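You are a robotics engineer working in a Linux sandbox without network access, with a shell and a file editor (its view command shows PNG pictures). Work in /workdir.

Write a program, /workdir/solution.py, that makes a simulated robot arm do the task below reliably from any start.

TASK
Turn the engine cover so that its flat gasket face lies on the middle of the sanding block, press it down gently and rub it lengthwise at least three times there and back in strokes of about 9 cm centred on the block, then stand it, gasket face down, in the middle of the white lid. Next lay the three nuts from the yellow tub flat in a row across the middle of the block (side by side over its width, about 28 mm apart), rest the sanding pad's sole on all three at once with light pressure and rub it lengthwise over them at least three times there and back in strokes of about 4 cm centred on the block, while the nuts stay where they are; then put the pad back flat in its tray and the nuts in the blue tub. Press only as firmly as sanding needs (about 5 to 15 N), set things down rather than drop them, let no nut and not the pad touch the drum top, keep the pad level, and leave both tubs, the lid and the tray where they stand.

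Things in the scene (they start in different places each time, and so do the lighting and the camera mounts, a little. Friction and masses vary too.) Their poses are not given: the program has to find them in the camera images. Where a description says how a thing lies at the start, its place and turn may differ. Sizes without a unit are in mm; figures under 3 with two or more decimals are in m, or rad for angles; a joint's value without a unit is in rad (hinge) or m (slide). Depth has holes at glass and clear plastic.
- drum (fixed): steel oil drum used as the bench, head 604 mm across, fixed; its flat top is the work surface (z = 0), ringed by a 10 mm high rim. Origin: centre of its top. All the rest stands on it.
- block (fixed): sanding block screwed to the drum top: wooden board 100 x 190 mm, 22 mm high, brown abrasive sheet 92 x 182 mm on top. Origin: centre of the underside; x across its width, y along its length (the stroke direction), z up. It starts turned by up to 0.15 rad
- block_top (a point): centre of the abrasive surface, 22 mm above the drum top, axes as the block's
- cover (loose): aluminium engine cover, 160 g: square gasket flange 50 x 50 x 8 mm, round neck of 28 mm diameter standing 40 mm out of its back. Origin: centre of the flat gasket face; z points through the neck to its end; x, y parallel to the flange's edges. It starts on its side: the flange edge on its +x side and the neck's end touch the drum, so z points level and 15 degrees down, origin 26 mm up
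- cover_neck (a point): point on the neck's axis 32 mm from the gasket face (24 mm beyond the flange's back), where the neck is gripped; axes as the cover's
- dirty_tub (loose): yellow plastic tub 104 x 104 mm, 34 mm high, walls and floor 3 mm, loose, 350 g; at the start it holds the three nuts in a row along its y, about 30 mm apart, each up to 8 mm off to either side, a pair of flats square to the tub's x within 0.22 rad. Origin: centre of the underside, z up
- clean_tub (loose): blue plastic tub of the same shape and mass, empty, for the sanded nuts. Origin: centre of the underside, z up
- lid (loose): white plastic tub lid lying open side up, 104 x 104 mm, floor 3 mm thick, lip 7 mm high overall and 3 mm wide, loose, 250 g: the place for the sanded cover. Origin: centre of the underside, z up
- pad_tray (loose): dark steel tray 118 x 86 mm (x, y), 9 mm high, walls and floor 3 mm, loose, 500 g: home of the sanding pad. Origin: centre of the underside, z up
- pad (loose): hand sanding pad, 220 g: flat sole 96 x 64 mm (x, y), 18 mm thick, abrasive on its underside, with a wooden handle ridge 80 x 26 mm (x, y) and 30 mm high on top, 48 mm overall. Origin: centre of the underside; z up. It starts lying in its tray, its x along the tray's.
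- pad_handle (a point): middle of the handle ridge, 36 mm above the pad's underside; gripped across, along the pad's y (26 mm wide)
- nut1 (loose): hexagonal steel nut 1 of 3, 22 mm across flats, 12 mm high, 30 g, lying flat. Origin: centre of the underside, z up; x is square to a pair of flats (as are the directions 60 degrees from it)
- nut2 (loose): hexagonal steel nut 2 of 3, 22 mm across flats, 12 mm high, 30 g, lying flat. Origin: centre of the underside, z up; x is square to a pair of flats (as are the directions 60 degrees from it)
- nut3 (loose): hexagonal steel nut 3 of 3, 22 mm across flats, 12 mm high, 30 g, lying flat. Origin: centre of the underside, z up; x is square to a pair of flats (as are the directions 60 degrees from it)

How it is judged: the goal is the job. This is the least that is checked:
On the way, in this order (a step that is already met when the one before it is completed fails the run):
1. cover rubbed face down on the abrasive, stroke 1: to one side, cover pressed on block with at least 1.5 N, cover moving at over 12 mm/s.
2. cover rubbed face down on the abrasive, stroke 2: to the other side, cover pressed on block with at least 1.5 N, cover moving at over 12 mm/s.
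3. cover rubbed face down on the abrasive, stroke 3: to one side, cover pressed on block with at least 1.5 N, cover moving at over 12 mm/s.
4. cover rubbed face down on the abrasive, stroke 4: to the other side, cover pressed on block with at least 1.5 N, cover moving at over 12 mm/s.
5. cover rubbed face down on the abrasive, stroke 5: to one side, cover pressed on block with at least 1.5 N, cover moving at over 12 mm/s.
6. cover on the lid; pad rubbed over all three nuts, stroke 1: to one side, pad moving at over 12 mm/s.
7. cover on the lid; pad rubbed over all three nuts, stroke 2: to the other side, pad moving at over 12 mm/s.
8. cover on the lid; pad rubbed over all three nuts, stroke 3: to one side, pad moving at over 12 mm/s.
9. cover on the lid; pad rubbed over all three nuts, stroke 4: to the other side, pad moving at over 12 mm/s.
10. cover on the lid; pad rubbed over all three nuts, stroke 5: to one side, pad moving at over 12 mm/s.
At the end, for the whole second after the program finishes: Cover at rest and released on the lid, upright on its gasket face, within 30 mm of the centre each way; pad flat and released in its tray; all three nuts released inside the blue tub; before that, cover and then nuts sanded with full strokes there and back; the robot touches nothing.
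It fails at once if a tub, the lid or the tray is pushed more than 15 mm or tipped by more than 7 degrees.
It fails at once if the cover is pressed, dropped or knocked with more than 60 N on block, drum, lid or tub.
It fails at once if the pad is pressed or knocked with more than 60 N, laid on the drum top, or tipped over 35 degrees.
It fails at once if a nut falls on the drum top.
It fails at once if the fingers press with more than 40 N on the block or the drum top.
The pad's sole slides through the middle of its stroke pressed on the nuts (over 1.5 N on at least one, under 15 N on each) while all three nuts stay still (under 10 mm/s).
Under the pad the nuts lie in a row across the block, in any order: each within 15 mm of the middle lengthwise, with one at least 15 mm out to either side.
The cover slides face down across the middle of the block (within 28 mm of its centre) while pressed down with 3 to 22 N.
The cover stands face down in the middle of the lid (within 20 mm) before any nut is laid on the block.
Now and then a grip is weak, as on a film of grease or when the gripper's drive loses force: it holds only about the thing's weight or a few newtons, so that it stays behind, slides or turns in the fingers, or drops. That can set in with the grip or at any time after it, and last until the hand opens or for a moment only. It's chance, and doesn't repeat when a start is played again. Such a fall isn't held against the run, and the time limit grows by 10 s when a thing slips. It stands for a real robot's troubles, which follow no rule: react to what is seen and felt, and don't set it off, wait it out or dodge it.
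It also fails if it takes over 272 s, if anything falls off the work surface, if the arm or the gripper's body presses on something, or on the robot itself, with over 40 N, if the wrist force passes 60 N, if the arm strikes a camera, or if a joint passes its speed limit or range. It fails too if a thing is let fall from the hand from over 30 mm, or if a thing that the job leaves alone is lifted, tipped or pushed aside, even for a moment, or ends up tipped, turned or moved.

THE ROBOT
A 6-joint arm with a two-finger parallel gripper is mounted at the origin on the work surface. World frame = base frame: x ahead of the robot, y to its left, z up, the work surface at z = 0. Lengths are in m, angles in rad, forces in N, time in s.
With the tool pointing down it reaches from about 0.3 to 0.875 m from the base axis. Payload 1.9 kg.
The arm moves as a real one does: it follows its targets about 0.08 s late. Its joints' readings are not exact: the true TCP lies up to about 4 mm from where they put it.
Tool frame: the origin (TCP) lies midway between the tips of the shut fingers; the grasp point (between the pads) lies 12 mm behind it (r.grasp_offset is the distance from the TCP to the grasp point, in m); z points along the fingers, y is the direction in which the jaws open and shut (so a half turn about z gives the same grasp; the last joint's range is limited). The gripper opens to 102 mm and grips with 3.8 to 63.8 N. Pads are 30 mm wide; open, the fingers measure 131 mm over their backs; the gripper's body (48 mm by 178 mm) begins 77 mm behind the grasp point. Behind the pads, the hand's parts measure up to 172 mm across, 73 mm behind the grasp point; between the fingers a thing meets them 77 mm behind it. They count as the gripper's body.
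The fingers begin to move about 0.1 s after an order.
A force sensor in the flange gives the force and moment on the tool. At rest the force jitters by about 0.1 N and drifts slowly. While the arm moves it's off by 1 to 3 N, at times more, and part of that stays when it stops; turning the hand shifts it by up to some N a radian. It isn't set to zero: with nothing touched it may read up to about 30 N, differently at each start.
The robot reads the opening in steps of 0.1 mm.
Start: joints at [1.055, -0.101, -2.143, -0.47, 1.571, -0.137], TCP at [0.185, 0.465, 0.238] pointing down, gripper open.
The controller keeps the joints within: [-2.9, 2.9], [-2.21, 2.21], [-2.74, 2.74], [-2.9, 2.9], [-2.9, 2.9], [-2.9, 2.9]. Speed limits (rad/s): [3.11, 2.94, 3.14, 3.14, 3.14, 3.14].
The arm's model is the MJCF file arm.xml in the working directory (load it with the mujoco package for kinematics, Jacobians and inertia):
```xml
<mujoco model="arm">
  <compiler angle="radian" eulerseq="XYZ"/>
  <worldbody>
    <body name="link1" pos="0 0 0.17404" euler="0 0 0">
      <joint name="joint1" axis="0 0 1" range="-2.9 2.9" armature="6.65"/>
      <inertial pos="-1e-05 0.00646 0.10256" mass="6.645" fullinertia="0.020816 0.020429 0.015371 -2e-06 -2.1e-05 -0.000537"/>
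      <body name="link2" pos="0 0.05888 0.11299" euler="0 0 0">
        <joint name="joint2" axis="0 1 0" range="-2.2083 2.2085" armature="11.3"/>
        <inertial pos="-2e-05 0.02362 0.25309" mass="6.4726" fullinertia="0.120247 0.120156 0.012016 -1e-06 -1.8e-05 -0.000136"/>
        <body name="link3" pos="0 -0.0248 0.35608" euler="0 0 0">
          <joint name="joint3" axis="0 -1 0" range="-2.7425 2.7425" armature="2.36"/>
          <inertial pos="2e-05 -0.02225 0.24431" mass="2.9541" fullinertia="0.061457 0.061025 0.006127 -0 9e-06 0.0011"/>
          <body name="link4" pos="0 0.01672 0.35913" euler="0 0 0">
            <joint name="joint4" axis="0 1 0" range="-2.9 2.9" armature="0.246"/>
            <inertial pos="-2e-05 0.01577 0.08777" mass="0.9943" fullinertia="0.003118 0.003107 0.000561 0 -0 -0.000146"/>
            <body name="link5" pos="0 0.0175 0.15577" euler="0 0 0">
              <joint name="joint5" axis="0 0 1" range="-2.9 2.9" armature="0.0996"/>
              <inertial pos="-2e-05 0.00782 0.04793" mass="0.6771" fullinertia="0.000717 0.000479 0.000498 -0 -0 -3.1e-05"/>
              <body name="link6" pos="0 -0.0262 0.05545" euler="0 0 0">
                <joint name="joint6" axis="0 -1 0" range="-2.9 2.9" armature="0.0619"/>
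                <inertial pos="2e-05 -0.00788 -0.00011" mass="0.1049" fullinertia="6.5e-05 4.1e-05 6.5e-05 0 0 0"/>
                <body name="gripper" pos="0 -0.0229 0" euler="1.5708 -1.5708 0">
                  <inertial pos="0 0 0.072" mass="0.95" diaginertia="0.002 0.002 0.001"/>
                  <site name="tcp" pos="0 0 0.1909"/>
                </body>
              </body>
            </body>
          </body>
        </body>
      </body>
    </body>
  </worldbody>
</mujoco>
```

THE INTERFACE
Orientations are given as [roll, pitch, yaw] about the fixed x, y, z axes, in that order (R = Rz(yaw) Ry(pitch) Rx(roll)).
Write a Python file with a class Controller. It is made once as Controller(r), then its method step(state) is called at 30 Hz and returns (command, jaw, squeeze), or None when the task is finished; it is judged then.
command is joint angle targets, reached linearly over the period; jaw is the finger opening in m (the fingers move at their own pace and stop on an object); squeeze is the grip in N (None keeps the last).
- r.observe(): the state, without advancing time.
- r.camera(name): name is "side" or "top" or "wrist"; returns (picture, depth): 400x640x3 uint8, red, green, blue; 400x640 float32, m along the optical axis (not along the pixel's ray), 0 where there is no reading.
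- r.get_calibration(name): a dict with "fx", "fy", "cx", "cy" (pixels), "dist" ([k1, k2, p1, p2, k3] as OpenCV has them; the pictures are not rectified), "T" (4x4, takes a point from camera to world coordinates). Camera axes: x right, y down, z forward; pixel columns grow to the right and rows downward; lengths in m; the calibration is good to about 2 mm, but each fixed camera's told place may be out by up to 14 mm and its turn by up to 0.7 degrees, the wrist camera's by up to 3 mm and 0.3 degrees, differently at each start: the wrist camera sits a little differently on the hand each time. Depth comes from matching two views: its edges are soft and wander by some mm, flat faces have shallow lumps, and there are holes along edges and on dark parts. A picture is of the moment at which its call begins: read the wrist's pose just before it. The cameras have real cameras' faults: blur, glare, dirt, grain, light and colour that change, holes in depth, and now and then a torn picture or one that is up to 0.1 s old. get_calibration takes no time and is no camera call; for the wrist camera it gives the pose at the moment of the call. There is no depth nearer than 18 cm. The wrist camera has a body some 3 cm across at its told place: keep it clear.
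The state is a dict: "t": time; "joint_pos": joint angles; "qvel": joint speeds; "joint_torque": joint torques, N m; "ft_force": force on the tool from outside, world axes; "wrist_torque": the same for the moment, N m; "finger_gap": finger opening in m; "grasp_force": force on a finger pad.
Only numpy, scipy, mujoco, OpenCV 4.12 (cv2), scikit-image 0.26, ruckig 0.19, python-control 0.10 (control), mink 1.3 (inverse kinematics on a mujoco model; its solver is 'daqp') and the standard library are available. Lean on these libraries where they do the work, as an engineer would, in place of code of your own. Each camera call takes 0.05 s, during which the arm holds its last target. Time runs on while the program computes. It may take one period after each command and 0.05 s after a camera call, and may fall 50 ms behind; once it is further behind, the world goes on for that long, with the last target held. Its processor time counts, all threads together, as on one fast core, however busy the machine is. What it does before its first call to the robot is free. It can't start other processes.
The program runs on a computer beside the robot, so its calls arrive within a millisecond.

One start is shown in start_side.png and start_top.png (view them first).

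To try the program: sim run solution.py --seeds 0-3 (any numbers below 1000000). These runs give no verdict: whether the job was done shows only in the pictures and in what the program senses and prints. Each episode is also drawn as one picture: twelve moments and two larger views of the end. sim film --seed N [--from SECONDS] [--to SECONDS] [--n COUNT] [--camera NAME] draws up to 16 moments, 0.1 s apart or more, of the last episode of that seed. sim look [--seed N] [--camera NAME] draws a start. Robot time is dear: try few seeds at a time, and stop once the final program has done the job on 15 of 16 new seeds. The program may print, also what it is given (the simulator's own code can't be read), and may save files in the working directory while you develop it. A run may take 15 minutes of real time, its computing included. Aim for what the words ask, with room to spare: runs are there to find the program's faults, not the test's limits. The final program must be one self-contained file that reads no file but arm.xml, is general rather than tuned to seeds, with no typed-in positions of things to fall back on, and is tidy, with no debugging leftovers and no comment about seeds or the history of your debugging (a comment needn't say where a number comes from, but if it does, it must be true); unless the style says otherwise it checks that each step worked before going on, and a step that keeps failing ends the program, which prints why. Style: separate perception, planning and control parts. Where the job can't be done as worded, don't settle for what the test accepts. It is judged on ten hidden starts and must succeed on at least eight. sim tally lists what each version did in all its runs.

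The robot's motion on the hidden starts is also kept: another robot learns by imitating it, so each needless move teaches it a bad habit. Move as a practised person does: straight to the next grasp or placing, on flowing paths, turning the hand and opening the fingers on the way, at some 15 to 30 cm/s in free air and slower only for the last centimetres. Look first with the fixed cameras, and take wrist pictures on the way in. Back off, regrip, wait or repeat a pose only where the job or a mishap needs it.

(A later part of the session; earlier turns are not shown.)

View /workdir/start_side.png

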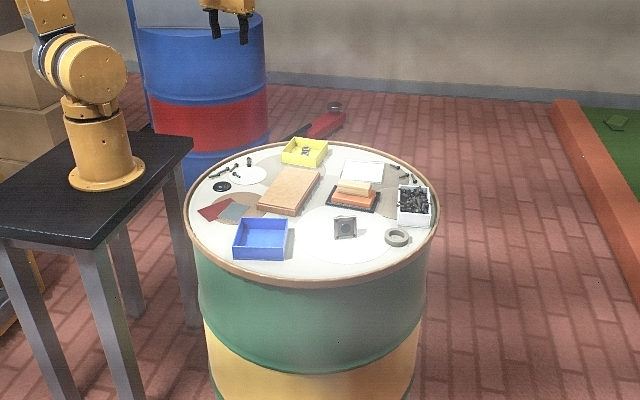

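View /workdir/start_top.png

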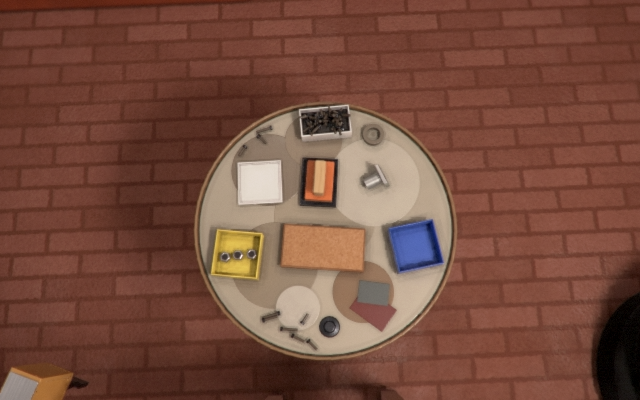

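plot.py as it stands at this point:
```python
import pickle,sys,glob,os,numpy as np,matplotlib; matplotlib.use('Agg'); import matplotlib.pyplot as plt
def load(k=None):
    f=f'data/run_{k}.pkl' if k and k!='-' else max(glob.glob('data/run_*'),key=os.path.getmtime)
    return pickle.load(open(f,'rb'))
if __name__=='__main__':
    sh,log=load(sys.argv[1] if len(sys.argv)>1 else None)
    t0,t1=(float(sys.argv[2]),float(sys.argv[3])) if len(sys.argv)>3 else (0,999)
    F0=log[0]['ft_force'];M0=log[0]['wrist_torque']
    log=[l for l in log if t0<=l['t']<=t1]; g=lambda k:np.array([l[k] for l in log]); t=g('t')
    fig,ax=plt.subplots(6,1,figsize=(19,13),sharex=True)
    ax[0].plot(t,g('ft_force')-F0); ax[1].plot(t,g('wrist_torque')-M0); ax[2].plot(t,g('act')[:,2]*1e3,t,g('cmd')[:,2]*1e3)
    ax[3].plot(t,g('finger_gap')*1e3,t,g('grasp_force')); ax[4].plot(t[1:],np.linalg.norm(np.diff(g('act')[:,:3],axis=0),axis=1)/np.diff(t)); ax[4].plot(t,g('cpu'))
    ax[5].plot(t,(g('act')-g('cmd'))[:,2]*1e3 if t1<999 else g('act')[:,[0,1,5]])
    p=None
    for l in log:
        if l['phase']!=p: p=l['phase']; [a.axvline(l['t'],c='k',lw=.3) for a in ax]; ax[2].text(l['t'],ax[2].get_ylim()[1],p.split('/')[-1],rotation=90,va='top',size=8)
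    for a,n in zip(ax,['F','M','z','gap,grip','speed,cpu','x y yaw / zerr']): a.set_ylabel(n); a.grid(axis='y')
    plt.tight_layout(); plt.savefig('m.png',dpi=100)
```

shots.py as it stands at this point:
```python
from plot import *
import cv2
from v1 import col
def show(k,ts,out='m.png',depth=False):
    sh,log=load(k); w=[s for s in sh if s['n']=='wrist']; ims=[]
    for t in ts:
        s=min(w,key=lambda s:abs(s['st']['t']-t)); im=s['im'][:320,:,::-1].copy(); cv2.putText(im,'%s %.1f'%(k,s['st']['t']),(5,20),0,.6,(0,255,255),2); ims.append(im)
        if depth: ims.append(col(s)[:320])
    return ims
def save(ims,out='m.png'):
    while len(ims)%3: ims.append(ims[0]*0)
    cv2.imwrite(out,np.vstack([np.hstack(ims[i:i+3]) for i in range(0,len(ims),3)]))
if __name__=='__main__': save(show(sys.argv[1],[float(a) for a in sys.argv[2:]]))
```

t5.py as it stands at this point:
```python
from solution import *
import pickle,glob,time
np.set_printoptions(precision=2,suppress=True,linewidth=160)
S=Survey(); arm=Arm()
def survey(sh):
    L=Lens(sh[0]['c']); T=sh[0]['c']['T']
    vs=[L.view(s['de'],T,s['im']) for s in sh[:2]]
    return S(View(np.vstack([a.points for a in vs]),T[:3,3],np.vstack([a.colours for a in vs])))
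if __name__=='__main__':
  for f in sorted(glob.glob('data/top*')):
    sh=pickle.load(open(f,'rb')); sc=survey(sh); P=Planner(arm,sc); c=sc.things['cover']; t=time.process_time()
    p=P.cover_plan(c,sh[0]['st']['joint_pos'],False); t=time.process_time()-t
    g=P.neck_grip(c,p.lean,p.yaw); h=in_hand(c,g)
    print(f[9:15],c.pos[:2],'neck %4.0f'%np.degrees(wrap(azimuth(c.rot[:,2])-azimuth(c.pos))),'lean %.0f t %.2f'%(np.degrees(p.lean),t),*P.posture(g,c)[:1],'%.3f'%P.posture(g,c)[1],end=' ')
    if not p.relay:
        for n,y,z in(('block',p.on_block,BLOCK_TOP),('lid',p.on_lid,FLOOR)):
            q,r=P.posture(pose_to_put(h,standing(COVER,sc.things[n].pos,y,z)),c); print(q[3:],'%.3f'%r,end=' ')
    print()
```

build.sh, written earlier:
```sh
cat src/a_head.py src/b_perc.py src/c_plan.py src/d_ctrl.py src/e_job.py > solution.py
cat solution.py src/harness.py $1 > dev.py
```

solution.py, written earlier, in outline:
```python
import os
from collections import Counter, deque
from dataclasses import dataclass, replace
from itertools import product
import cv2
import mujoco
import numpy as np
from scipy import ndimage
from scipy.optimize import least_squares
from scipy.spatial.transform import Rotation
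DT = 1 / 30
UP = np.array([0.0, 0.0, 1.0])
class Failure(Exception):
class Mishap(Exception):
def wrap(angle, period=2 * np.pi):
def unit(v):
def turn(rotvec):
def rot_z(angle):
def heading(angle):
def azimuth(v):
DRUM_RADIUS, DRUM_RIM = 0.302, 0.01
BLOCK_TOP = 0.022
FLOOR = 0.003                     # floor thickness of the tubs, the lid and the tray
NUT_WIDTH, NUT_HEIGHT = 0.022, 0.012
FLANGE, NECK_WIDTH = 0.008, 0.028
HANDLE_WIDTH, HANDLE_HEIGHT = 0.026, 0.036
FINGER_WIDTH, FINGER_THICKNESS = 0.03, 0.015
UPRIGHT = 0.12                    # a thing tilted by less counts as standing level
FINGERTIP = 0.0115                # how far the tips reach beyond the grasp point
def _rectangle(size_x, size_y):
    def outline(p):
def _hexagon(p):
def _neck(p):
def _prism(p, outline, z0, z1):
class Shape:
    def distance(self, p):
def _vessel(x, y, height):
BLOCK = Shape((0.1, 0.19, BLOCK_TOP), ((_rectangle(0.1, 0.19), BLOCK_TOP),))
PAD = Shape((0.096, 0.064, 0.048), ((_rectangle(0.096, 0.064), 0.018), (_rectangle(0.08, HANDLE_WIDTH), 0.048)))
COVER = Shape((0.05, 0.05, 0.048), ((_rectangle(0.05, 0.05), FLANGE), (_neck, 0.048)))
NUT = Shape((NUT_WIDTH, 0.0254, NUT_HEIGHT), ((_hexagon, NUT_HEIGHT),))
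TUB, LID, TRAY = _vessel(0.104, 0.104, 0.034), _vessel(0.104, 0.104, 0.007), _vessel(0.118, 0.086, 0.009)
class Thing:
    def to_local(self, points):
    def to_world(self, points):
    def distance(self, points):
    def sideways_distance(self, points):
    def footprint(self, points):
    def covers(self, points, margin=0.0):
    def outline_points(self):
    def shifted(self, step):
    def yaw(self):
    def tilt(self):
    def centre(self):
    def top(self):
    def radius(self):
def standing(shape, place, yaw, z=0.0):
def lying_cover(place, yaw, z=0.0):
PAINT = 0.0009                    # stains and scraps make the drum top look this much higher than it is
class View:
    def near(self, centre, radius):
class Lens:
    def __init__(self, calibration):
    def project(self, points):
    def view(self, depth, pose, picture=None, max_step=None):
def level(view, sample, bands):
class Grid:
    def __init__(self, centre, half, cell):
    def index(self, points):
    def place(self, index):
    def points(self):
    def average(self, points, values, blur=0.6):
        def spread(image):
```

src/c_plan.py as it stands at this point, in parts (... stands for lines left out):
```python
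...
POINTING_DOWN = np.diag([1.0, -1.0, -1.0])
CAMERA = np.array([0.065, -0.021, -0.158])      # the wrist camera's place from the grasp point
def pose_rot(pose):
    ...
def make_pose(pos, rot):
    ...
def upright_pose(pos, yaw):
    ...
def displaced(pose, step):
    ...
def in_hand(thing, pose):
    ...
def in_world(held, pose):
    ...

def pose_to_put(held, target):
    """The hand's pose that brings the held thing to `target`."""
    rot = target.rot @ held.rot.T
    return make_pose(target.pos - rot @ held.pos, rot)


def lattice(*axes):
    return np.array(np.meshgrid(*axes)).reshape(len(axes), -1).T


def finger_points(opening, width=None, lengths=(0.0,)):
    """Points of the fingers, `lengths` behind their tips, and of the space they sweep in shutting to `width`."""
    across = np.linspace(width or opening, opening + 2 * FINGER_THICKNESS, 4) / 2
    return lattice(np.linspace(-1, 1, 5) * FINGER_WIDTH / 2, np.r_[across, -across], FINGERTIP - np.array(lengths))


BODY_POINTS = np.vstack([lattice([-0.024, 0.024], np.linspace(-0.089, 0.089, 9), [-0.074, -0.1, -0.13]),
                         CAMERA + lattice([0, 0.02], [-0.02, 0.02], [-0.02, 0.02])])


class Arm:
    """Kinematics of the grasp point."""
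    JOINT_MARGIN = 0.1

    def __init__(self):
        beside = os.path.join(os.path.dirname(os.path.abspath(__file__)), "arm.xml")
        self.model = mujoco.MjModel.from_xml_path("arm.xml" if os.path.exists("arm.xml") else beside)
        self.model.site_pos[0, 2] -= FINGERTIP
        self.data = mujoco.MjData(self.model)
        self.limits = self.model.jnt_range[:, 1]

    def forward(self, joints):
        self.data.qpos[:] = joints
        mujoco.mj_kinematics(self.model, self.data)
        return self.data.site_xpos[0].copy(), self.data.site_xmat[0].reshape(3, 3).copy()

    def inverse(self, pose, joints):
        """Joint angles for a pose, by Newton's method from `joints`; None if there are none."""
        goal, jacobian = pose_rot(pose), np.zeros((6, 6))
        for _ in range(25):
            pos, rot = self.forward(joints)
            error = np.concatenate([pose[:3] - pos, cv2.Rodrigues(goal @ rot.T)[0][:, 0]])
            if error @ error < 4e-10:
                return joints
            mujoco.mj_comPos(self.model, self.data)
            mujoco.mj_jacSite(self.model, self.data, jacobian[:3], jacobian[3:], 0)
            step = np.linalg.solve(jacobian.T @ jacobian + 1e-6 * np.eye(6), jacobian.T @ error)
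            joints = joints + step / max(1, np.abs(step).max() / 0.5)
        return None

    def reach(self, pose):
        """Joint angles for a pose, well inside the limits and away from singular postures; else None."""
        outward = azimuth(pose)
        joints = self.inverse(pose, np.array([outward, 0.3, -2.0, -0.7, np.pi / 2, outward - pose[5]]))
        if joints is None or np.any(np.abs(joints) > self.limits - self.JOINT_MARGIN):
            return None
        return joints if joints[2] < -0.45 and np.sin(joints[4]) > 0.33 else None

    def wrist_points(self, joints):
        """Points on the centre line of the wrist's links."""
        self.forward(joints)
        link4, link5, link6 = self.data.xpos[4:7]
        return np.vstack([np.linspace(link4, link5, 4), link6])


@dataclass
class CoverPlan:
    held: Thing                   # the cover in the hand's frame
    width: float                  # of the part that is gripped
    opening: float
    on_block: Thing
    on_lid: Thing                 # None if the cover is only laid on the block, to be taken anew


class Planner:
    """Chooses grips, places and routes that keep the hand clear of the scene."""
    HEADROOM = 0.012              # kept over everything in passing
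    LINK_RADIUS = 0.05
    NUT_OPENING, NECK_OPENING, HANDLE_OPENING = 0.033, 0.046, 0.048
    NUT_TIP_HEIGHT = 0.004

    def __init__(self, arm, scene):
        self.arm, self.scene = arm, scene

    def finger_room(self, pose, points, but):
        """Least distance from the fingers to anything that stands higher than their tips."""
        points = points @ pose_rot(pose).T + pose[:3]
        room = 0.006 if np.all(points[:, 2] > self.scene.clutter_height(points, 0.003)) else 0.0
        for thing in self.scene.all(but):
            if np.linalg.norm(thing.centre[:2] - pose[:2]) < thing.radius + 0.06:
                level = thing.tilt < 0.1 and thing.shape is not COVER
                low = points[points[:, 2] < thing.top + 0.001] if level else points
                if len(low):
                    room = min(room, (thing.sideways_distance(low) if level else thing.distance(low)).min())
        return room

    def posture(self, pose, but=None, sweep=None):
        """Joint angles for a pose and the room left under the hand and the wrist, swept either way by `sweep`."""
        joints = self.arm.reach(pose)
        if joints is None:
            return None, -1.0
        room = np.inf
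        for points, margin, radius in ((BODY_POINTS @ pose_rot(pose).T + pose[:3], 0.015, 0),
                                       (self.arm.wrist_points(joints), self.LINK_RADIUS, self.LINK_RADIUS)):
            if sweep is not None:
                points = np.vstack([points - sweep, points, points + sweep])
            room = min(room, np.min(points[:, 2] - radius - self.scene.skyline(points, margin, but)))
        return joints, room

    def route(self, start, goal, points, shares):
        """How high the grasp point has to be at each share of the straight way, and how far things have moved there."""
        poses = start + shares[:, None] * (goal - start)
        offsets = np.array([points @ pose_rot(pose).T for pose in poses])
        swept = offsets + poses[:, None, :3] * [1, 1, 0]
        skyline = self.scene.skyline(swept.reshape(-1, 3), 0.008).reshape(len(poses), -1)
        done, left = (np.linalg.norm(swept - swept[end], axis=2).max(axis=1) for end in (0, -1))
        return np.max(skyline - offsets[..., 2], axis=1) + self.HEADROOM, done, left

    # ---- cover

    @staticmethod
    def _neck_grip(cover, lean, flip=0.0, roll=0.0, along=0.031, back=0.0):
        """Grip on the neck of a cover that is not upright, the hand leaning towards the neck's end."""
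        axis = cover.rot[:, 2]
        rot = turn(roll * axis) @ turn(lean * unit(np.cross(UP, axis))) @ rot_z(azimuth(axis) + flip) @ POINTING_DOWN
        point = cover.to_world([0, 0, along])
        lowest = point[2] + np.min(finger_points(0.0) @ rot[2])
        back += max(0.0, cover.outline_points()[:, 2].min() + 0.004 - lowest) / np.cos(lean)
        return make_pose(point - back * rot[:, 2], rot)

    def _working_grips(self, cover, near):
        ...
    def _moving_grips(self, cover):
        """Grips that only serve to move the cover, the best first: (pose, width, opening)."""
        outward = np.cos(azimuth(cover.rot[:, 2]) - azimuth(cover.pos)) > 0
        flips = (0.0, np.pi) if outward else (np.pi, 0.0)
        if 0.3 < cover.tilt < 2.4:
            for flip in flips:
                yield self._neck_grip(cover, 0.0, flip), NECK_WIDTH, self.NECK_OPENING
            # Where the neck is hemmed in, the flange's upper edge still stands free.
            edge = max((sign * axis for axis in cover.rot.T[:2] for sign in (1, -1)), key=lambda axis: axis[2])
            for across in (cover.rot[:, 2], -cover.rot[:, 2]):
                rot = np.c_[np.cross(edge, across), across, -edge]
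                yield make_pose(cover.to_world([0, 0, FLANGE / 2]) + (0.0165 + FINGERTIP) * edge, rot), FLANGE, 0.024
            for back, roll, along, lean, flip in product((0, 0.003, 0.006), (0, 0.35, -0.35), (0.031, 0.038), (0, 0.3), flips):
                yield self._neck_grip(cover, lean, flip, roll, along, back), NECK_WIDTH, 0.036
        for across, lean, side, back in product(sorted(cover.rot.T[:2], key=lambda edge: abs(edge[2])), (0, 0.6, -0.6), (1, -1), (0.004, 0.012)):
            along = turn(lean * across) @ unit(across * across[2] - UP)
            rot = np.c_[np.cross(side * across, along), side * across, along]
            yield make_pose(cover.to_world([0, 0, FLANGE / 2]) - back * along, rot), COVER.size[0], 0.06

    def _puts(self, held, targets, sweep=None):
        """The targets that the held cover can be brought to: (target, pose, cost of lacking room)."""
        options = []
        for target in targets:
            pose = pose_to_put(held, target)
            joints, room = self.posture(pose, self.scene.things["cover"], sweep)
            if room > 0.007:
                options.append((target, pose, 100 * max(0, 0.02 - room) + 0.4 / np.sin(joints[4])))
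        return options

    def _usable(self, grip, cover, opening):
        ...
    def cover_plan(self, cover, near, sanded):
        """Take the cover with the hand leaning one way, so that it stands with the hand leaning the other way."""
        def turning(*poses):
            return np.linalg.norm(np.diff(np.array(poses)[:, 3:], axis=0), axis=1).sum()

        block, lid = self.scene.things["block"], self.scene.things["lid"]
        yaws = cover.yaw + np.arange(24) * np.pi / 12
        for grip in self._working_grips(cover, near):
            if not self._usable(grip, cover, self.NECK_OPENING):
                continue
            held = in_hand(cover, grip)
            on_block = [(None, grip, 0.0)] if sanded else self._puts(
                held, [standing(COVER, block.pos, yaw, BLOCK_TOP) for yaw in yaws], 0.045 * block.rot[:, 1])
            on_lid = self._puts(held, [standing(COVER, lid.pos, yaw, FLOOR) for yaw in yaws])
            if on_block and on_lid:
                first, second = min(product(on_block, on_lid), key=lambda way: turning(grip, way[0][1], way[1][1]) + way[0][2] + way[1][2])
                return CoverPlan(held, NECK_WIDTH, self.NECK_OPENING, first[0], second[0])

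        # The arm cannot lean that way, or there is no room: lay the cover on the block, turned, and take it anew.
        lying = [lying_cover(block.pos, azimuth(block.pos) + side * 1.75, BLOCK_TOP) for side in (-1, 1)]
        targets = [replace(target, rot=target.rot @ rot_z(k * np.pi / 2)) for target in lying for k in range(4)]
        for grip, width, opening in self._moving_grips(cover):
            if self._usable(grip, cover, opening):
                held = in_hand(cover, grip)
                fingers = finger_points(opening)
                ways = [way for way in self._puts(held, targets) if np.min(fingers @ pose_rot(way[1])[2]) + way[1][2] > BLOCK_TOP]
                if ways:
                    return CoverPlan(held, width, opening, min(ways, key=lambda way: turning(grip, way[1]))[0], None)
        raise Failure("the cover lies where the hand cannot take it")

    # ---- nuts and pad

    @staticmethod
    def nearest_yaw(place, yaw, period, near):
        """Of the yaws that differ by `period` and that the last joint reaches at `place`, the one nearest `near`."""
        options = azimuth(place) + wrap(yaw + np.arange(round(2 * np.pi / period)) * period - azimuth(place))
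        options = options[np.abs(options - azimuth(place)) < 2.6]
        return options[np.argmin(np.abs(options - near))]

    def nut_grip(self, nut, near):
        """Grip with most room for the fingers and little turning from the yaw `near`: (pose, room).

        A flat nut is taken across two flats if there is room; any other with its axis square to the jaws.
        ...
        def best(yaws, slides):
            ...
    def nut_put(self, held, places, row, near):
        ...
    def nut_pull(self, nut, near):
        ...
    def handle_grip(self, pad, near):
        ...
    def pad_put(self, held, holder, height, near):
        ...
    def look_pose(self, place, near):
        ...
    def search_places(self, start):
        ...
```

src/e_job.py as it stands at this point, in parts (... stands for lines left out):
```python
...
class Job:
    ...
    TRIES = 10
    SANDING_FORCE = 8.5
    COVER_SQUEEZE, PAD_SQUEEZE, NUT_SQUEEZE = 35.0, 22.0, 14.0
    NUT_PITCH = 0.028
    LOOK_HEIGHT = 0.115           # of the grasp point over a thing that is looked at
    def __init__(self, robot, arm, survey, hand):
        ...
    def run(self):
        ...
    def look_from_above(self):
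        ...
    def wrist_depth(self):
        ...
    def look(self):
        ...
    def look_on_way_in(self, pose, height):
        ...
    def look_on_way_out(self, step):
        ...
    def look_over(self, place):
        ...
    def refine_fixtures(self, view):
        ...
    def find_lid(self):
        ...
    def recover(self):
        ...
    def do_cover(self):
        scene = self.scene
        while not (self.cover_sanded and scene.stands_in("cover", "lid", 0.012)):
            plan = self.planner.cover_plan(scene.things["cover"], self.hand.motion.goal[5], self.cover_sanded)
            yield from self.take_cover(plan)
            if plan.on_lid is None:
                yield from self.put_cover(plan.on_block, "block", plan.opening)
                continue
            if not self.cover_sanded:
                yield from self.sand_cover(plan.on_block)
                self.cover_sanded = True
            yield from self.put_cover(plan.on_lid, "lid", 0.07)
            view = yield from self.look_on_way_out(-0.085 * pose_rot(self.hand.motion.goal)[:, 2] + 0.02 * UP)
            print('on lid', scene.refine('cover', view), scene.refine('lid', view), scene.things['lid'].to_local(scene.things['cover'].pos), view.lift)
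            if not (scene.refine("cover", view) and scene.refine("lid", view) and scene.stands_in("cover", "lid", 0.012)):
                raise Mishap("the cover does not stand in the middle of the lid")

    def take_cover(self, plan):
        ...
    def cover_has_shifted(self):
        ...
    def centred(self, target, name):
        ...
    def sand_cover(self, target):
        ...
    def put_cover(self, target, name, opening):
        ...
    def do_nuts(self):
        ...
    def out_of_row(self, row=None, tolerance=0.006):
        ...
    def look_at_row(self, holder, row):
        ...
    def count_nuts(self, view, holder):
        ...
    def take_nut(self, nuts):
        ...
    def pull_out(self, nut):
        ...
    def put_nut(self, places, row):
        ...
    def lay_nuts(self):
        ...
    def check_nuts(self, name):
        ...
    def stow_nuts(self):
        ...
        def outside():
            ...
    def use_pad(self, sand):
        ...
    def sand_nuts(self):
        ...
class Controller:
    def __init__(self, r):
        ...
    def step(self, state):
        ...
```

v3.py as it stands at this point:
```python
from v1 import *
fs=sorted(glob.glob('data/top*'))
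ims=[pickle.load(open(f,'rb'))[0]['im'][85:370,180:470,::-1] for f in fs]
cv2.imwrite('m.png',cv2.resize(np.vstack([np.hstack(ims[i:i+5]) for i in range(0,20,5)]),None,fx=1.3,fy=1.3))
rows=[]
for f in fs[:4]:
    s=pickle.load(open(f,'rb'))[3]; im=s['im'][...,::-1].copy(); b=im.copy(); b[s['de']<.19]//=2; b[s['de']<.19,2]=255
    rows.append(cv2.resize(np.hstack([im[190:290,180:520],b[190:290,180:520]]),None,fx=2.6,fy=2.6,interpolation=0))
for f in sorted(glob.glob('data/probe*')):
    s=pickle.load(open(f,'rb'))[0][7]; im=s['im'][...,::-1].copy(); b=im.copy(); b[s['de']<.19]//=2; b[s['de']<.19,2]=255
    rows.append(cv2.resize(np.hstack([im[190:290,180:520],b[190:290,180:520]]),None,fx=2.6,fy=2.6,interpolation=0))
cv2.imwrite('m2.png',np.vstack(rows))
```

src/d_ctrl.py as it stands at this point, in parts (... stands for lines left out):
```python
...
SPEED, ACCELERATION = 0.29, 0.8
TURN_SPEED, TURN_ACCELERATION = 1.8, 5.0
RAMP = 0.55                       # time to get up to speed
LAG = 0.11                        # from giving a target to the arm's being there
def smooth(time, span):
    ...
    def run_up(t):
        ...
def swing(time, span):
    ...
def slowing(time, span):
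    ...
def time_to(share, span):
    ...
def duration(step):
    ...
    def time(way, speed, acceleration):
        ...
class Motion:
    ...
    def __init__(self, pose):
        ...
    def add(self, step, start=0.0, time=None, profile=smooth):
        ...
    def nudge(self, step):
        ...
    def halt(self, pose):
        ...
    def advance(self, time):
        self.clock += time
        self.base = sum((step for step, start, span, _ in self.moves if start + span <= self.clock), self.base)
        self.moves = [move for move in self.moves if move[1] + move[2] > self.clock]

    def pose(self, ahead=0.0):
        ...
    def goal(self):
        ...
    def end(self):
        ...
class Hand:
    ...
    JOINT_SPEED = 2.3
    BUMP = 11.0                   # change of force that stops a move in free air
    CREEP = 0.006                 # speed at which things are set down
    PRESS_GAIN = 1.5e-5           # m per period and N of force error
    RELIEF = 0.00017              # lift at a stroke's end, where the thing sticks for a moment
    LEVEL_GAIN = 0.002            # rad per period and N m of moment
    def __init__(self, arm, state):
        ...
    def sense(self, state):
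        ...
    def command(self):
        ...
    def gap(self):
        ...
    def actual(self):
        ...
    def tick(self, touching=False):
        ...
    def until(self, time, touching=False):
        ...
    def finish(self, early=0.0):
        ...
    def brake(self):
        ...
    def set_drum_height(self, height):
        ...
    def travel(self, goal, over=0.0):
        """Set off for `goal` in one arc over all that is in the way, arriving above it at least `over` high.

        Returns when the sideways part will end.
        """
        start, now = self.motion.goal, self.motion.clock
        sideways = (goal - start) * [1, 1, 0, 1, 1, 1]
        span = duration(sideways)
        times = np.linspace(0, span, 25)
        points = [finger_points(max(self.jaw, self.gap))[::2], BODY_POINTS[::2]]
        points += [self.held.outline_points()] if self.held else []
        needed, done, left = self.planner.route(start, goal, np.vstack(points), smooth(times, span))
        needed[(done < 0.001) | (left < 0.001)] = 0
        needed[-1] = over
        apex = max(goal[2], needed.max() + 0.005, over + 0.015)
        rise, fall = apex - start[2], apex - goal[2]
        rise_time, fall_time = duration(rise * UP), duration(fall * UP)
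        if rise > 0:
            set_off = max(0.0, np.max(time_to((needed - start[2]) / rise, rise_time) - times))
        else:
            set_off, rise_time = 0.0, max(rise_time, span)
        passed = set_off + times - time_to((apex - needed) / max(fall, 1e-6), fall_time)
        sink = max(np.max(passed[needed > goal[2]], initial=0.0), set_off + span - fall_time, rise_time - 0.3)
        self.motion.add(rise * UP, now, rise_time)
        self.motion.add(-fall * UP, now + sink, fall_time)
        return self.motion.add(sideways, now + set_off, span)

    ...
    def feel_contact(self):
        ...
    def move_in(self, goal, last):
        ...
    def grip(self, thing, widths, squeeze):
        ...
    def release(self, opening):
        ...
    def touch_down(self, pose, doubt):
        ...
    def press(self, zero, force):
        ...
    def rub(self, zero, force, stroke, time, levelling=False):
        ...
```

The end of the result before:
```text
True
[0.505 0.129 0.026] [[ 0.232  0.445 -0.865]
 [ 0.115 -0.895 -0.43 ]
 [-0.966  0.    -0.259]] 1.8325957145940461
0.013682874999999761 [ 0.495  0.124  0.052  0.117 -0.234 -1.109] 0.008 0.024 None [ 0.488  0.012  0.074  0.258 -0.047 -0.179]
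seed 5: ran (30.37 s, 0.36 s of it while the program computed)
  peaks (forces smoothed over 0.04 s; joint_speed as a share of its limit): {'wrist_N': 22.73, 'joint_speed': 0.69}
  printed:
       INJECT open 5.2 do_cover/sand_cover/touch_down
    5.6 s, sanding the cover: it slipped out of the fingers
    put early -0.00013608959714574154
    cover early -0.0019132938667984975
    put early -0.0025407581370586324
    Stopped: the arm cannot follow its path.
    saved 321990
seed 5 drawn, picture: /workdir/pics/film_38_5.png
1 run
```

```bash
cd /workdir; python - <<'E'
from plot import *
from shots import *
np.set_printoptions(precision=3,suppress=True,linewidth=170)
sh,log=load('321990')
for l in log[-40::3]: print('%.2f'%l['t'],l['phase'],l['cmd'],l['joint_pos'])
save(show('321990',[7.5,9.5,13.5]))
E
```

View /workdir/m.png

```text
27.77 do_cover/put_cover/touch_down [ 0.683 -0.116  0.037 -0.8    0.671 -2.269] [-0.04   1.155 -0.775  0.451  0.817  2.565]
27.88 do_cover/put_cover/touch_down [ 0.683 -0.116  0.037 -0.8    0.671 -2.269] [-0.04   1.156 -0.775  0.451  0.817  2.565]
27.98 do_cover/put_cover/touch_down [ 0.683 -0.116  0.036 -0.8    0.671 -2.269] [-0.04   1.157 -0.775  0.45   0.817  2.565]
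28.07 do_cover/put_cover/touch_down [ 0.683 -0.116  0.036 -0.8    0.671 -2.269] [-0.04   1.158 -0.775  0.449  0.817  2.565]
28.18 do_cover/put_cover/touch_down [ 0.683 -0.116  0.035 -0.8    0.671 -2.269] [-0.04   1.159 -0.775  0.448  0.817  2.565]
28.27 do_cover/put_cover/touch_down [ 0.683 -0.116  0.034 -0.8    0.671 -2.269] [-0.04   1.16  -0.775  0.447  0.817  2.565]
28.38 do_cover/put_cover/release [ 0.683 -0.116  0.035 -0.8    0.671 -2.269] [-0.04   1.16  -0.775  0.446  0.817  2.565]
28.48 do_cover/look_on_way_out [ 0.683 -0.116  0.035 -0.8    0.671 -2.269] [-0.04   1.16  -0.775  0.446  0.817  2.565]
28.57 do_cover/look_on_way_out [ 0.684 -0.114  0.037 -0.8    0.671 -2.269] [-0.04   1.16  -0.775  0.446  0.817  2.565]
28.68 do_cover/look_on_way_out [ 0.688 -0.109  0.043 -0.8    0.671 -2.269] [-0.039  1.162 -0.766  0.456  0.818  2.566]
28.77 do_cover/look_on_way_out [ 0.696 -0.099  0.053 -0.8    0.671 -2.269] [-0.033  1.173 -0.725  0.49   0.823  2.573]
28.88 do_cover/look_on_way_out [ 0.707 -0.086  0.068 -0.8    0.671 -2.269] [-0.022  1.197 -0.641  0.556  0.831  2.583]
28.98 do_cover/look_on_way_out [ 0.718 -0.074  0.081 -0.8    0.671 -2.269] [-0.006  1.243 -0.505  0.654  0.842  2.597]
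29.07 do_cover/look_on_way_out [ 0.722 -0.069  0.087 -0.8    0.671 -2.269] [ 0.01   1.319 -0.31   0.777  0.853  2.609]
```

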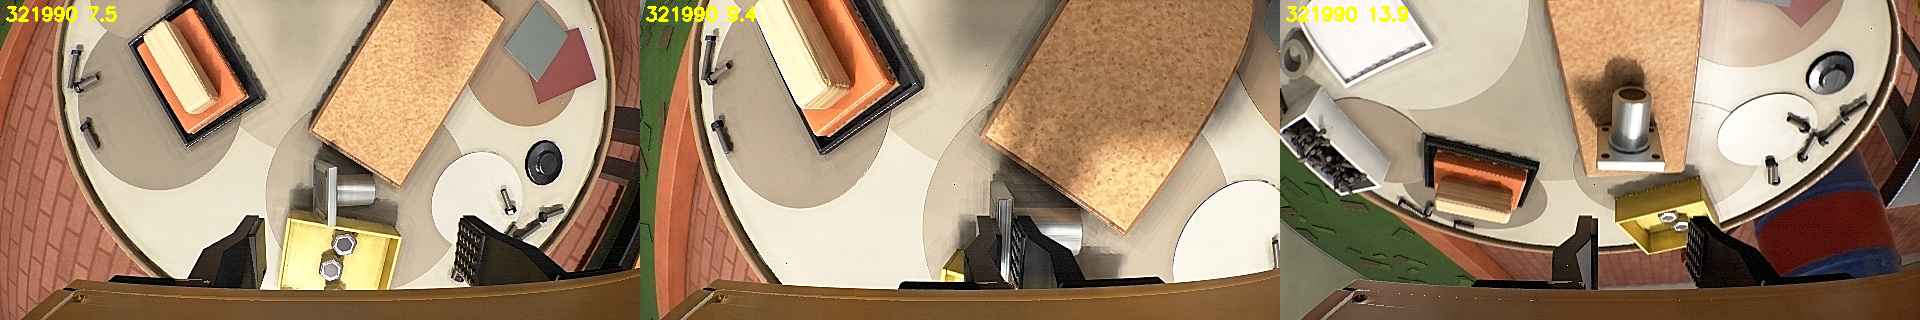

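```bash
cd /workdir; python - <<'E'
def rep(s,a,b):
    assert a in s,a
    return s.replace(a,b)
s=open('src/c_plan.py').read()
s=rep(s,"            if room > 0.007:\n","            if room > 0.007 and self.arm.reach(displaced(pose, self.retreat(pose) + 0.05 * UP)) is not None:\n")
s=rep(s,'''    def _puts(self''','''    @staticmethod
    def retreat(pose):
        """The way back from the cover that keeps it in the wrist camera's view."""
        return -0.08 * pose_rot(pose)[:, 2] + 0.02 * UP

    def _puts(self''')
open('src/c_plan.py','w').write(s)
s=open('src/e_job.py').read()
s=rep(s,"-0.085 * pose_rot(self.hand.motion.goal)[:, 2] + 0.02 * UP","self.planner.retreat(self.hand.motion.goal)")
open('src/e_job.py','w').write(s)
E
sh build.sh; cat > t9.py <<'E'
from solution import *
from t5 import survey,arm
import glob,pickle,copy,sys
from multiprocessing import Pool
np.set_printoptions(precision=2,suppress=True,linewidth=170)
def case(args):
    f,seed=args; sh=pickle.load(open(f,'rb')); sh=sh[0] if isinstance(sh,tuple) else sh; sc0=survey(sh); rng=np.random.default_rng(seed); out=[]
    for k in range(18):
        sc=copy.copy(sc0); sc.things=dict(sc0.things); P=Planner(arm,sc)
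        c=sc.things['cover']=lying_cover(sc0.things['cover'].centre,(k+rng.random())*np.pi/9)
        if min(t.distance(c.outline_points()).min() for t in sc.all(c))<0.004: continue
        st=dict(sh[0]['st']); h=Hand(arm,st); h.planner=P; res=dict(body=1,link=1,cover=1,v=0,n=0,j6=0); where={}
        def play(name):
            while h.motion.moves:
                q0=h.joints; h.command(); res['v']=max(res['v'],np.abs(h.joints-q0).max()/DT); res['j6']=max(res['j6'],abs(h.joints[5]))
                p=h.motion.pose(); R=pose_rot(p); b=BODY_POINTS@R.T+p[:3]; w=arm.wrist_points(h.joints)
                vals=dict(body=np.min(b[:,2]-sc.skyline(b,.008)),link=np.min(w[:,2]-.05-sc.skyline(w,.05)))
                if h.held: o=in_world(h.held,p).outline_points(); vals['cover']=min(t.distance(o).min() for t in sc.all())
                for kk,v in vals.items():
                    if v<res[kk]: res[kk]=v; where[kk]=name
        try:
            while True:
                res['n']+=1
                if res['n']>3: raise Failure('loop')
                c=sc.things['cover']; name='plan'; p=P.cover_plan(c,h.motion.goal[5],False); g=pose_to_put(p.held,c); fw,_,al=pose_rot(g).T; h.jaw=p.opening; st['finger_gap']=p.opening
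                name='in'; h.travel(displaced(g,-.03*al+.04*UP-.035*fw*(fw[2]>-.3)),over=g[2]+.115); play(name); h.motion.add(g-h.motion.goal); play(name)
                h.held=p.held; sc.remove(c); name='block'; h.travel(displaced(pose_to_put(p.held,p.on_block),.016*UP)); play(name); h.motion.add(-.0155*UP); play(name)
                if p.on_lid: break
                h.held=None; sc.things['cover']=p.on_block
            for s in (.5,-1,.5): name='rub'; h.motion.add(s*.09*sc.things['block'].rot[:,1],time=.9*abs(s)**.5,profile=swing); play(name)
            name='lid'; h.travel(displaced(pose_to_put(p.held,p.on_lid),.016*UP)); play(name); h.motion.add(-.0155*UP); play(name)
            h.held=None; sc.things['cover']=p.on_lid; name='out'; h.motion.add(P.retreat(h.motion.goal)); play(name)
            if k%2: name='over'; h.travel(P.look_pose(p.on_lid.centre,h.motion.goal[5])); play(name)
            t=sc.things['yellow tub']; y=P.nearest_yaw(t.pos,t.yaw+np.pi/2,np.pi,h.motion.goal[5]); name='yellow'; h.travel(upright_pose(t.pos-.03*heading(y)+.065*UP,y),over=.13); play(name)
            out.append((f,k,'ok',res,where,h.motion.clock))
        except Failure as e: out.append((f,k,name+': '+str(e),res,h.joints,0))
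    return out
if __name__=='__main__':
    fs=sorted(glob.glob('data/top*'))+sorted(glob.glob('data/probe*'))+['data/run_321990.pkl','data/run_345619.pkl']
    with Pool(4) as p: R=sum(p.map(case,[(f,i) for i,f in enumerate(fs)]),[])
    ok=[r for r in R if r[2]=='ok']; print(len(R),len(ok),'relay',np.mean([r[3]['n']>1 for r in ok]),'time',np.percentile([r[5] for r in ok],[50,95]))
    for r in R:
        if r[2]!='ok': print(r)
    for k in ('body','link','cover'): print(k,[(round(r[3][k]*1e3,1),r[4][k]) for r in sorted(ok,key=lambda r:r[3][k])[:8]])
    print('v',np.percentile([r[3]['v'] for r in ok],[50,90,100]),'j6',max(r[3]['j6'] for r in ok))
E
OMP_NUM_THREADS=1 OPENBLAS_NUM_THREADS=1 python t9.py
```

```text
468 456 relay 0.3026315789473684 time [14.33 19.77]
('data/top_317079.pkl', 8, 'in: the arm cannot follow its path', {'body': np.float64(0.25734604679929557), 'link': np.float64(0.33058898407117215), 'cover': 1, 'v': np.float64(1.2465906722329463), 'n': 1, 'j6': np.float64(1.0811438602773833)}, array([ 0.42, -0.58, -2.72, -0.76,  1.42,  1.08]), 0)
('data/top_317079.pkl', 9, 'in: the arm cannot follow its path', {'body': np.float64(0.2679902632776393), 'link': np.float64(0.3311116410544694), 'cover': 1, 'v': np.float64(1.0281603118226987), 'n': 1, 'j6': np.float64(0.656539362996227)}, array([ 0.56, -0.59, -2.72, -0.8 ,  1.49,  0.66]), 0)
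('data/top_317079.pkl', 10, 'in: the arm cannot follow its path', {'body': np.float64(0.26785092544086797), 'link': np.float64(0.333392090847808), 'cover': 1, 'v': np.float64(0.9154430601681962), 'n': 1, 'j6': np.float64(0.47912851937621265)}, array([ 0.53, -0.6 , -2.72, -0.79,  1.57,  0.48]), 0)
('data/top_317079.pkl', 11, 'in: the arm cannot follow its path', {'body': np.float64(0.2662756805838977), 'link': np.float64(0.3356057697161197), 'cover': 1, 'v': np.float64(0.9681775916464069), 'n': 1, 'j6': np.float64(0.3800842411606766)}, array([ 0.5 , -0.61, -2.72, -0.76,  1.63,  0.38]), 0)
('data/top_342017.pkl', 8, 'in: the arm cannot follow its path', {'body': np.float64(0.2553615547360702), 'link': np.float64(0.31959299250441925), 'cover': 1, 'v': np.float64(1.1446844730935313), 'n': 1, 'j6': np.float64(0.9426787037069506)}, array([ 0.42, -0.5 , -2.73, -0.9 ,  1.45,  0.94]), 0)
('data/top_342017.pkl', 9, 'in: the arm cannot follow its path', {'body': np.float64(0.26427811914426275), 'link': np.float64(0.3258696600674687), 'cover': 1, 'v': np.float64(0.9760718825211162), 'n': 1, 'j6': np.float64(0.6407445395069099)}, array([ 0.51, -0.52, -2.72, -0.88,  1.52,  0.64]), 0)
('data/top_342017.pkl', 10, 'in: the arm cannot follow its path', {'body': np.float64(0.2638316620990851), 'link': np.float64(0.3255271164533758), 'cover': 1, 'v': np.float64(0.9476065285800978), 'n': 1, 'j6': np.float64(0.6140514856670637)}, array([ 0.5 , -0.53, -2.72, -0.88,  1.53,  0.61]), 0)
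('data/top_345447.pkl', 9, 'in: the arm cannot follow its path', {'body': np.float64(0.24975970855857843), 'link': np.float64(0.3063099914180276), 'cover': 1, 'v': np.float64(0.978727470261163), 'n': 1, 'j6': np.float64(0.7521079183769735)}, array([ 0.39, -0.38, -2.73, -1.08,  1.55,  0.75]), 0)
('data/top_345447.pkl', 10, 'in: the arm cannot follow its path', {'body': np.float64(0.2511955812660894), 'link': np.float64(0.3100495207371033), 'cover': 1, 'v': np.float64(0.9270991508714926), 'n': 1, 'j6': np.float64(0.5816681553270129)}, array([ 0.33, -0.41, -2.73, -1.04,  1.66,  0.58]), 0)
('data/top_349450.pkl', 9, 'in: the arm cannot follow its path', {'body': np.float64(0.23232040009576602), 'link': np.float64(0.28795510355424275), 'cover': 1, 'v': np.float64(1.1912794456866718), 'n': 1, 'j6': np.float64(1.2018360409777002)}, array([ 0.27, -0.25, -2.73, -1.25,  1.48,  1.2 ]), 0)
('data/top_349450.pkl', 10, 'in: the arm cannot follow its path', {'body': np.float64(0.250260528344994), 'link': np.float64(0.30815286183025486), 'cover': 1, 'v': np.float64(0.9546367251907806), 'n': 1, 'j6': np.float64(0.7038187511346073)}, array([ 0.4 , -0.39, -2.72, -1.07,  1.58,  0.7 ]), 0)
('data/run_345619.pkl', 9, 'in: the arm cannot follow its path', {'body': np.float64(0.2236510034770561), 'link': np.float64(0.2748437728785743), 'cover': 1, 'v': np.float64(1.243896842617267), 'n': 1, 'j6': np.float64(1.308991747716691)}, array([ 0.24, -0.15, -2.73, -1.38,  1.51,  1.31]), 0)
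body [(np.float64(8.9), 'in'), (np.float64(8.9), 'in'), (np.float64(8.9), 'in'), (np.float64(8.9), 'in'), (np.float64(8.9), 'in'), (np.float64(8.9), 'in'), (np.float64(8.9), 'in'), (np.float64(8.9), 'in')]
link [(np.float64(2.5), 'rub'), (np.float64(3.8), 'out'), (np.float64(8.7), 'in'), (np.float64(8.9), 'in'), (np.float64(10.6), 'in'), (np.float64(10.9), 'in'), (np.float64(11.1), 'in'), (np.float64(11.5), 'in')]
cover [(np.float64(0.1), 'block'), (np.float64(0.1), 'block'), (np.float64(0.1), 'block'), (np.float64(0.1), 'block'), (np.float64(0.1), 'block'), (np.float64(0.1), 'block'), (np.float64(0.1), 'block'), (np.float64(0.1), 'block')]
v [2.09 2.29 2.3 ] j6 2.80365493143317
```

```bash
cd /workdir; python - <<'E'
def rep(s,a,b):
    assert a in s,a
    return s.replace(a,b)
s=open('src/c_plan.py').read()
s=rep(s,'''    def route(self, start, goal, points, shares):
        """How high the grasp point has to be at each share of the straight way, and how far things have moved there."""
        poses = start + shares[:, None] * (goal - start)
''','''    def bow(self, start, goal):
        """How far the middle of the way has to be bent outward or inward to stay within the arm's reach."""
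        outward = heading(azimuth(start + goal))
        for bend in (0.0, 0.04, 0.08, -0.03, 0.12):
            if all(self.arm.reach(displaced(start + share * (goal - start), arch(share) * bend * outward)) is not None
                   for share in (0.2, 0.4, 0.6, 0.8)):
                return bend * outward
        return np.zeros(3)

    def route(self, start, goal, bow, points, shares):
        """How high the grasp point has to be at each share of the way, and how far `points` are from either end there."""
        poses = start + np.outer(shares, goal - start) + np.outer(arch(shares), np.r_[bow, 0, 0, 0])
''')
s=rep(s,'''def lattice(''','''def arch(share):
    return 4 * share * (1 - share)


def lattice(''')
open('src/c_plan.py','w').write(s)
s=open('src/d_ctrl.py').read()
s=rep(s,"        needed, done, left = self.planner.route(start, goal, np.vstack","        bow = self.planner.bow(start, np.r_[goal[:2], max(goal[2], over), goal[3:]])\n        needed, done, left = self.planner.route(start, goal, bow, np.vstack")
s=rep(s,"        return self.motion.add(sideways, now","        self.motion.add(bow, now + set_off, span, lambda time, span: arch(smooth(time, span)))\n        return self.motion.add(sideways, now")
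s=rep(s,"sum((step for step, start, span, _ in self.moves if start + span <= self.clock), self.base)","sum((step * profile(span, span) for step, start, span, profile in self.moves if start + span <= self.clock), self.base)")
open('src/d_ctrl.py','w').write(s)
E
sh build.sh; cat > t10.py <<'E'
from solution import *
from t5 import survey,arm
import glob,pickle,copy
from collections import defaultdict
from multiprocessing import Pool
def case(f):
    sh=pickle.load(open(f,'rb')); sc=survey(sh); P=Planner(arm,sc); c0=sc.things['cover']; out=[]
    for k in range(18):
        c=sc.things['cover']=lying_cover(c0.centre,azimuth(c0.centre)+k*np.pi/9)
        if P.cover_plan(c,1.2,False).on_lid: out.append('.'); continue
        why=''
        for g in P._working_grips(c,0):
            fi=finger_points(.046,lengths=(0,.01,.02,.04,.06)); j,room=P.posture(g,c); held=in_hand(c,g); yaws=np.arange(24)*np.pi/12
            why+=('r' if j is None else 'c' if room<=.008 else 'f' if P.finger_room(g,fi,c)<=.0015 else 'u' if not P._usable(g,c,.046) else
                 'B' if not P._puts(held,[standing(COVER,sc.things['block'].pos,y,BLOCK_TOP) for y in yaws],.045*sc.things['block'].rot[:,1]) else 'L')
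        out.append(why)
    return f[9:15]+' %.2f '%np.linalg.norm(c0.pos[:2])+' '.join(f'{o:5s}' for o in out)
if __name__=='__main__':
    with Pool(4) as p: print('\n'.join(p.map(case,sorted(glob.glob('data/top*')))))
E
export OMP_NUM_THREADS=1 OPENBLAS_NUM_THREADS=1; python t9.py; python t10.py
```

```text
468 468 relay 0.2948717948717949 time [14.33 19.72]
body [(np.float64(8.9), 'in'), (np.float64(8.9), 'in'), (np.float64(8.9), 'in'), (np.float64(8.9), 'in'), (np.float64(8.9), 'in'), (np.float64(8.9), 'in'), (np.float64(8.9), 'in'), (np.float64(8.9), 'in')]
link [(np.float64(2.5), 'rub'), (np.float64(3.8), 'out'), (np.float64(8.7), 'in'), (np.float64(8.9), 'in'), (np.float64(10.6), 'in'), (np.float64(10.9), 'in'), (np.float64(11.1), 'in'), (np.float64(11.5), 'in')]
cover [(np.float64(0.1), 'block'), (np.float64(0.1), 'block'), (np.float64(0.1), 'block'), (np.float64(0.1), 'block'), (np.float64(0.1), 'block'), (np.float64(0.1), 'block'), (np.float64(0.1), 'block'), (np.float64(0.1), 'block')]
v [2.09 2.29 2.3 ] j6 2.80365493143317
311183 0.68 .     .     .     fffff fffff fffff .     .     rrrrr rrrrr .     .     .     .     fffff fffff fffff .    
314636 0.68 .     rrfff fffff .     .     .     .     .     rrrrr rrrrr .     .     fffff fffff .     .     .     .    
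317079 0.59 .     .     .     fffff fffff .     .     .     rrrrr rrrrr .     .     .     .     fffff fffff .     .    
317231 0.65 frfff frfff .     .     .     .     .     .     rrrrr rrrrr cccff fcfff fffff fffff .     .     .     frfff
323845 0.63 .     .     .     .     .     .     .     .     rrrrr rrrrr .     .     .     .     .     .     .     .    
326203 0.68 .     .     .     .     .     .     .     .     rrrrr rrrrr .     .     fffff .     .     .     .     .    
327409 0.69 .     .     .     .     .     .     .     .     rrrrr rrrrr .     .     .     .     .     .     .     .    
330287 0.66 .     .     .     fffff fffff .     .     .     rrrrr rrrrr cccLL .     .     ccfff ccfff ccfff .     .    
333624 0.64 .     fffff fffff .     .     .     .     .     rrrrr rrrrr .     .     .     fffff .     .     .     .    
334906 0.70 .     .     .     .     .     .     .     .     rrrrr rrrrr .     .     .     .     .     .     .     .    
339548 0.67 .     .     .     fffff fffff .     .     .     rrrrr rrrrr .     .     .     .     ccfff ccfff .     .    
341226 0.63 .     .     .     fffff .     .     .     .     rrrrr rrrrr .     .     .     .     ccfff ccfff .     .    
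342017 0.63 .     .     fffff fcfff .     .     .     .     rrrrr rrrrr .     .     .     fffff fffff .     .     .    
343633 0.73 rrruu rruuL uruLL fcfff .     .     .     ccfff rrrrr rrrrr cccLL .     fffLL fffLL fffff fffff uruLL rrruL
344618 0.68 .     .     .     .     .     .     .     .     rrrrr rrrrr .     .     .     .     .     .     .     .    
345447 0.66 .     .     .     .     fffff .     .     .     rrrrr rrrrr .     .     .     .     .     fffff .     .    
346208 0.61 .     .     .     .     .     .     .     .     rrrrr rrrrr .     .     .     .     .     .     .     .    
349450 0.62 .     cffff ccfff .     .     .     .     .     rrrrr rrrrr .     .     fffff fffff fffff .     .     .    
349591 0.67 .     .     .     .     .     .     .     .     rrrrr rrrrr .     .     .     .     .     .     .     .    
351632 0.63 .     .     .     .     .     .     .     .     rrrrr rrrrr .     .     .     .     .     .     .     .
```

```bash
cd /workdir; python - <<'E'
def rep(s,a,b):
    assert a in s,a
    return s.replace(a,b)
s=open('src/c_plan.py').read()
s=rep(s,'''        for grip in self._working_grips(cover, near):
            if not self._usable(grip, cover, self.NECK_OPENING):
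                continue
''','''        for (opening, back), grip in product(((self.NECK_OPENING, 0), (self.TIGHT_OPENING, 0), (self.TIGHT_OPENING, 0.003)),
                                             self._working_grips(cover, near)):
            grip = displaced(grip, -back * pose_rot(grip)[:, 2])
            if not self._usable(grip, cover, opening):
                continue
''')
s=rep(s,"CoverPlan(held, NECK_WIDTH, self.NECK_OPENING, first","CoverPlan(held, NECK_WIDTH, opening, first")
s=rep(s,"NECK_WIDTH, 0.036\n","NECK_WIDTH, self.TIGHT_OPENING\n")
s=rep(s,"NUT_OPENING, NECK_OPENING, HANDLE_OPENING = 0.033, 0.046, 0.048","NUT_OPENING, HANDLE_OPENING = 0.033, 0.048\n    NECK_OPENING, TIGHT_OPENING = 0.046, 0.036")
open('src/c_plan.py','w').write(s)
E
sh build.sh "h_fault.py f3.py"; OMP_NUM_THREADS=1 OPENBLAS_NUM_THREADS=1 python t9.py | head -3; sim run dev.py --seeds 5,7 | grep -v "match\|neck \|nut early"
```

```text
468 468 relay 0.22008547008547008 time [14.17 19.62]
body [(np.float64(8.9), 'in'), (np.float64(8.9), 'in'), (np.float64(8.9), 'in'), (np.float64(8.9), 'in'), (np.float64(8.9), 'in'), (np.float64(8.9), 'in'), (np.float64(8.9), 'in'), (np.float64(8.9), 'in')]
link [(np.float64(2.5), 'rub'), (np.float64(3.8), 'out'), (np.float64(8.7), 'in'), (np.float64(8.9), 'in'), (np.float64(10.6), 'in'), (np.float64(10.9), 'in'), (np.float64(11.1), 'in'), (np.float64(11.5), 'in')]
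seed 5: ran (43.94 s, 1.89 s of it while the program computed)
  peaks (forces smoothed over 0.04 s; joint_speed as a share of its limit): {'wrist_N': 23.39, 'joint_speed': 0.72}
  printed:
       INJECT open 5.2 do_cover/sand_cover/touch_down
    5.6 s, sanding the cover: it slipped out of the fingers
    cover early 0.00023052537710298304
    put early -0.0005037570701840258
    on lid True True [-0.0002 -0.0046  0.003 ] -0.005035162547499575
    [array([-5.7, 28. ,  3. ]), array([ 2.4, -2.1,  3. ]), array([ -5.6, -29.9,   3. ])] lift -0.0040556216426207
    room 0.0016213913047819356
       INJECT open 27.7 do_nuts/lay_nuts/put_nut/touch_down
    28.1 s, sanding the nuts: it slipped out of the fingers
    room 0.005
    34.5 s, sanding the nuts: a nut lies where the fingers cannot reach it
    36.1 s, sanding the nuts: a nut lies where the fingers cannot reach it
    37.0 s, sanding the nuts: a nut lies where the fingers cannot reach it
    37.9 s, sanding the nuts: a nut lies where the fingers cannot reach it
    38.8 s, sanding the nuts: a nut lies where the fingers cannot reach it
    39.7 s, sanding the nuts: a nut lies where the fingers cannot reach it
    40.6 s, sanding the nuts: a nut lies where the fingers cannot reach it
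    41.5 s, sanding the nuts: a nut lies where the fingers cannot reach it
    42.3 s, sanding the nuts: a nut lies where the fingers cannot reach it
    Stopped: sanding the nuts went wrong 10 times.
    saved 321990
seed 7: ran (70.53 s, 1.23 s of it while the program computed)
  peaks (forces smoothed over 0.04 s; joint_speed as a share of its limit): {'wrist_N': 17.28, 'joint_speed': 0.7}
  printed:
    5.8 s, sanding the cover: it slipped out of the fingers
       INJECT open 10.1 do_cover/sand_cover/touch_down
    10.5 s, sanding the cover: it slipped out of the fingers
    cover early 0.00018701237373289908
    put early -0.0004246332345313325
    on lid True True [0.0018 0.0007 0.003 ] -0.0028284972596905066
    [array([ -3.5, -29.1,   3. ]), array([-0.1,  0.5,  3. ]), array([-0.4, 29. ,  3. ])] lift -0.0027182296897333455
    room 0.003182093734598407
    30.2 s, sanding the nuts: the grip went weak on lifting
    room 0.005
       INJECT open 36.2 do_nuts/lay_nuts/put_nut/touch_down
    36.5 s, sanding the nuts: it slipped out of the fingers
    room 0.005
       INJECT open 41.1 do_nuts/lay_nuts/put_nut/touch_down
    41.4 s, sanding the nuts: it slipped out of the fingers
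    47.7 s, sanding the nuts: a nut lay too close to something to be gripped
    room 0.00483427350155944
    54.1 s, sanding the nuts: a nut lies where the fingers cannot reach it
    55.8 s, sanding the nuts: a nut lies where the fingers cannot reach it
    60.6 s, sanding the nuts: a nut lay too close to something to be gripped
    room 0.002726756334159905
    66.6 s, sanding the nuts: a nut lies where the fingers cannot reach it
    68.3 s, sanding the nuts: a nut lies where the fingers cannot reach it
    69.0 s, sanding the nuts: a nut lies where the fingers cannot reach it
    Stopped: sanding the nuts went wrong 10 times.
    saved 302668
seed 5 drawn, picture: /workdir/pics/film_40_5.png
seed 7 drawn, picture: /workdir/pics/film_40_7.png
2 run
```

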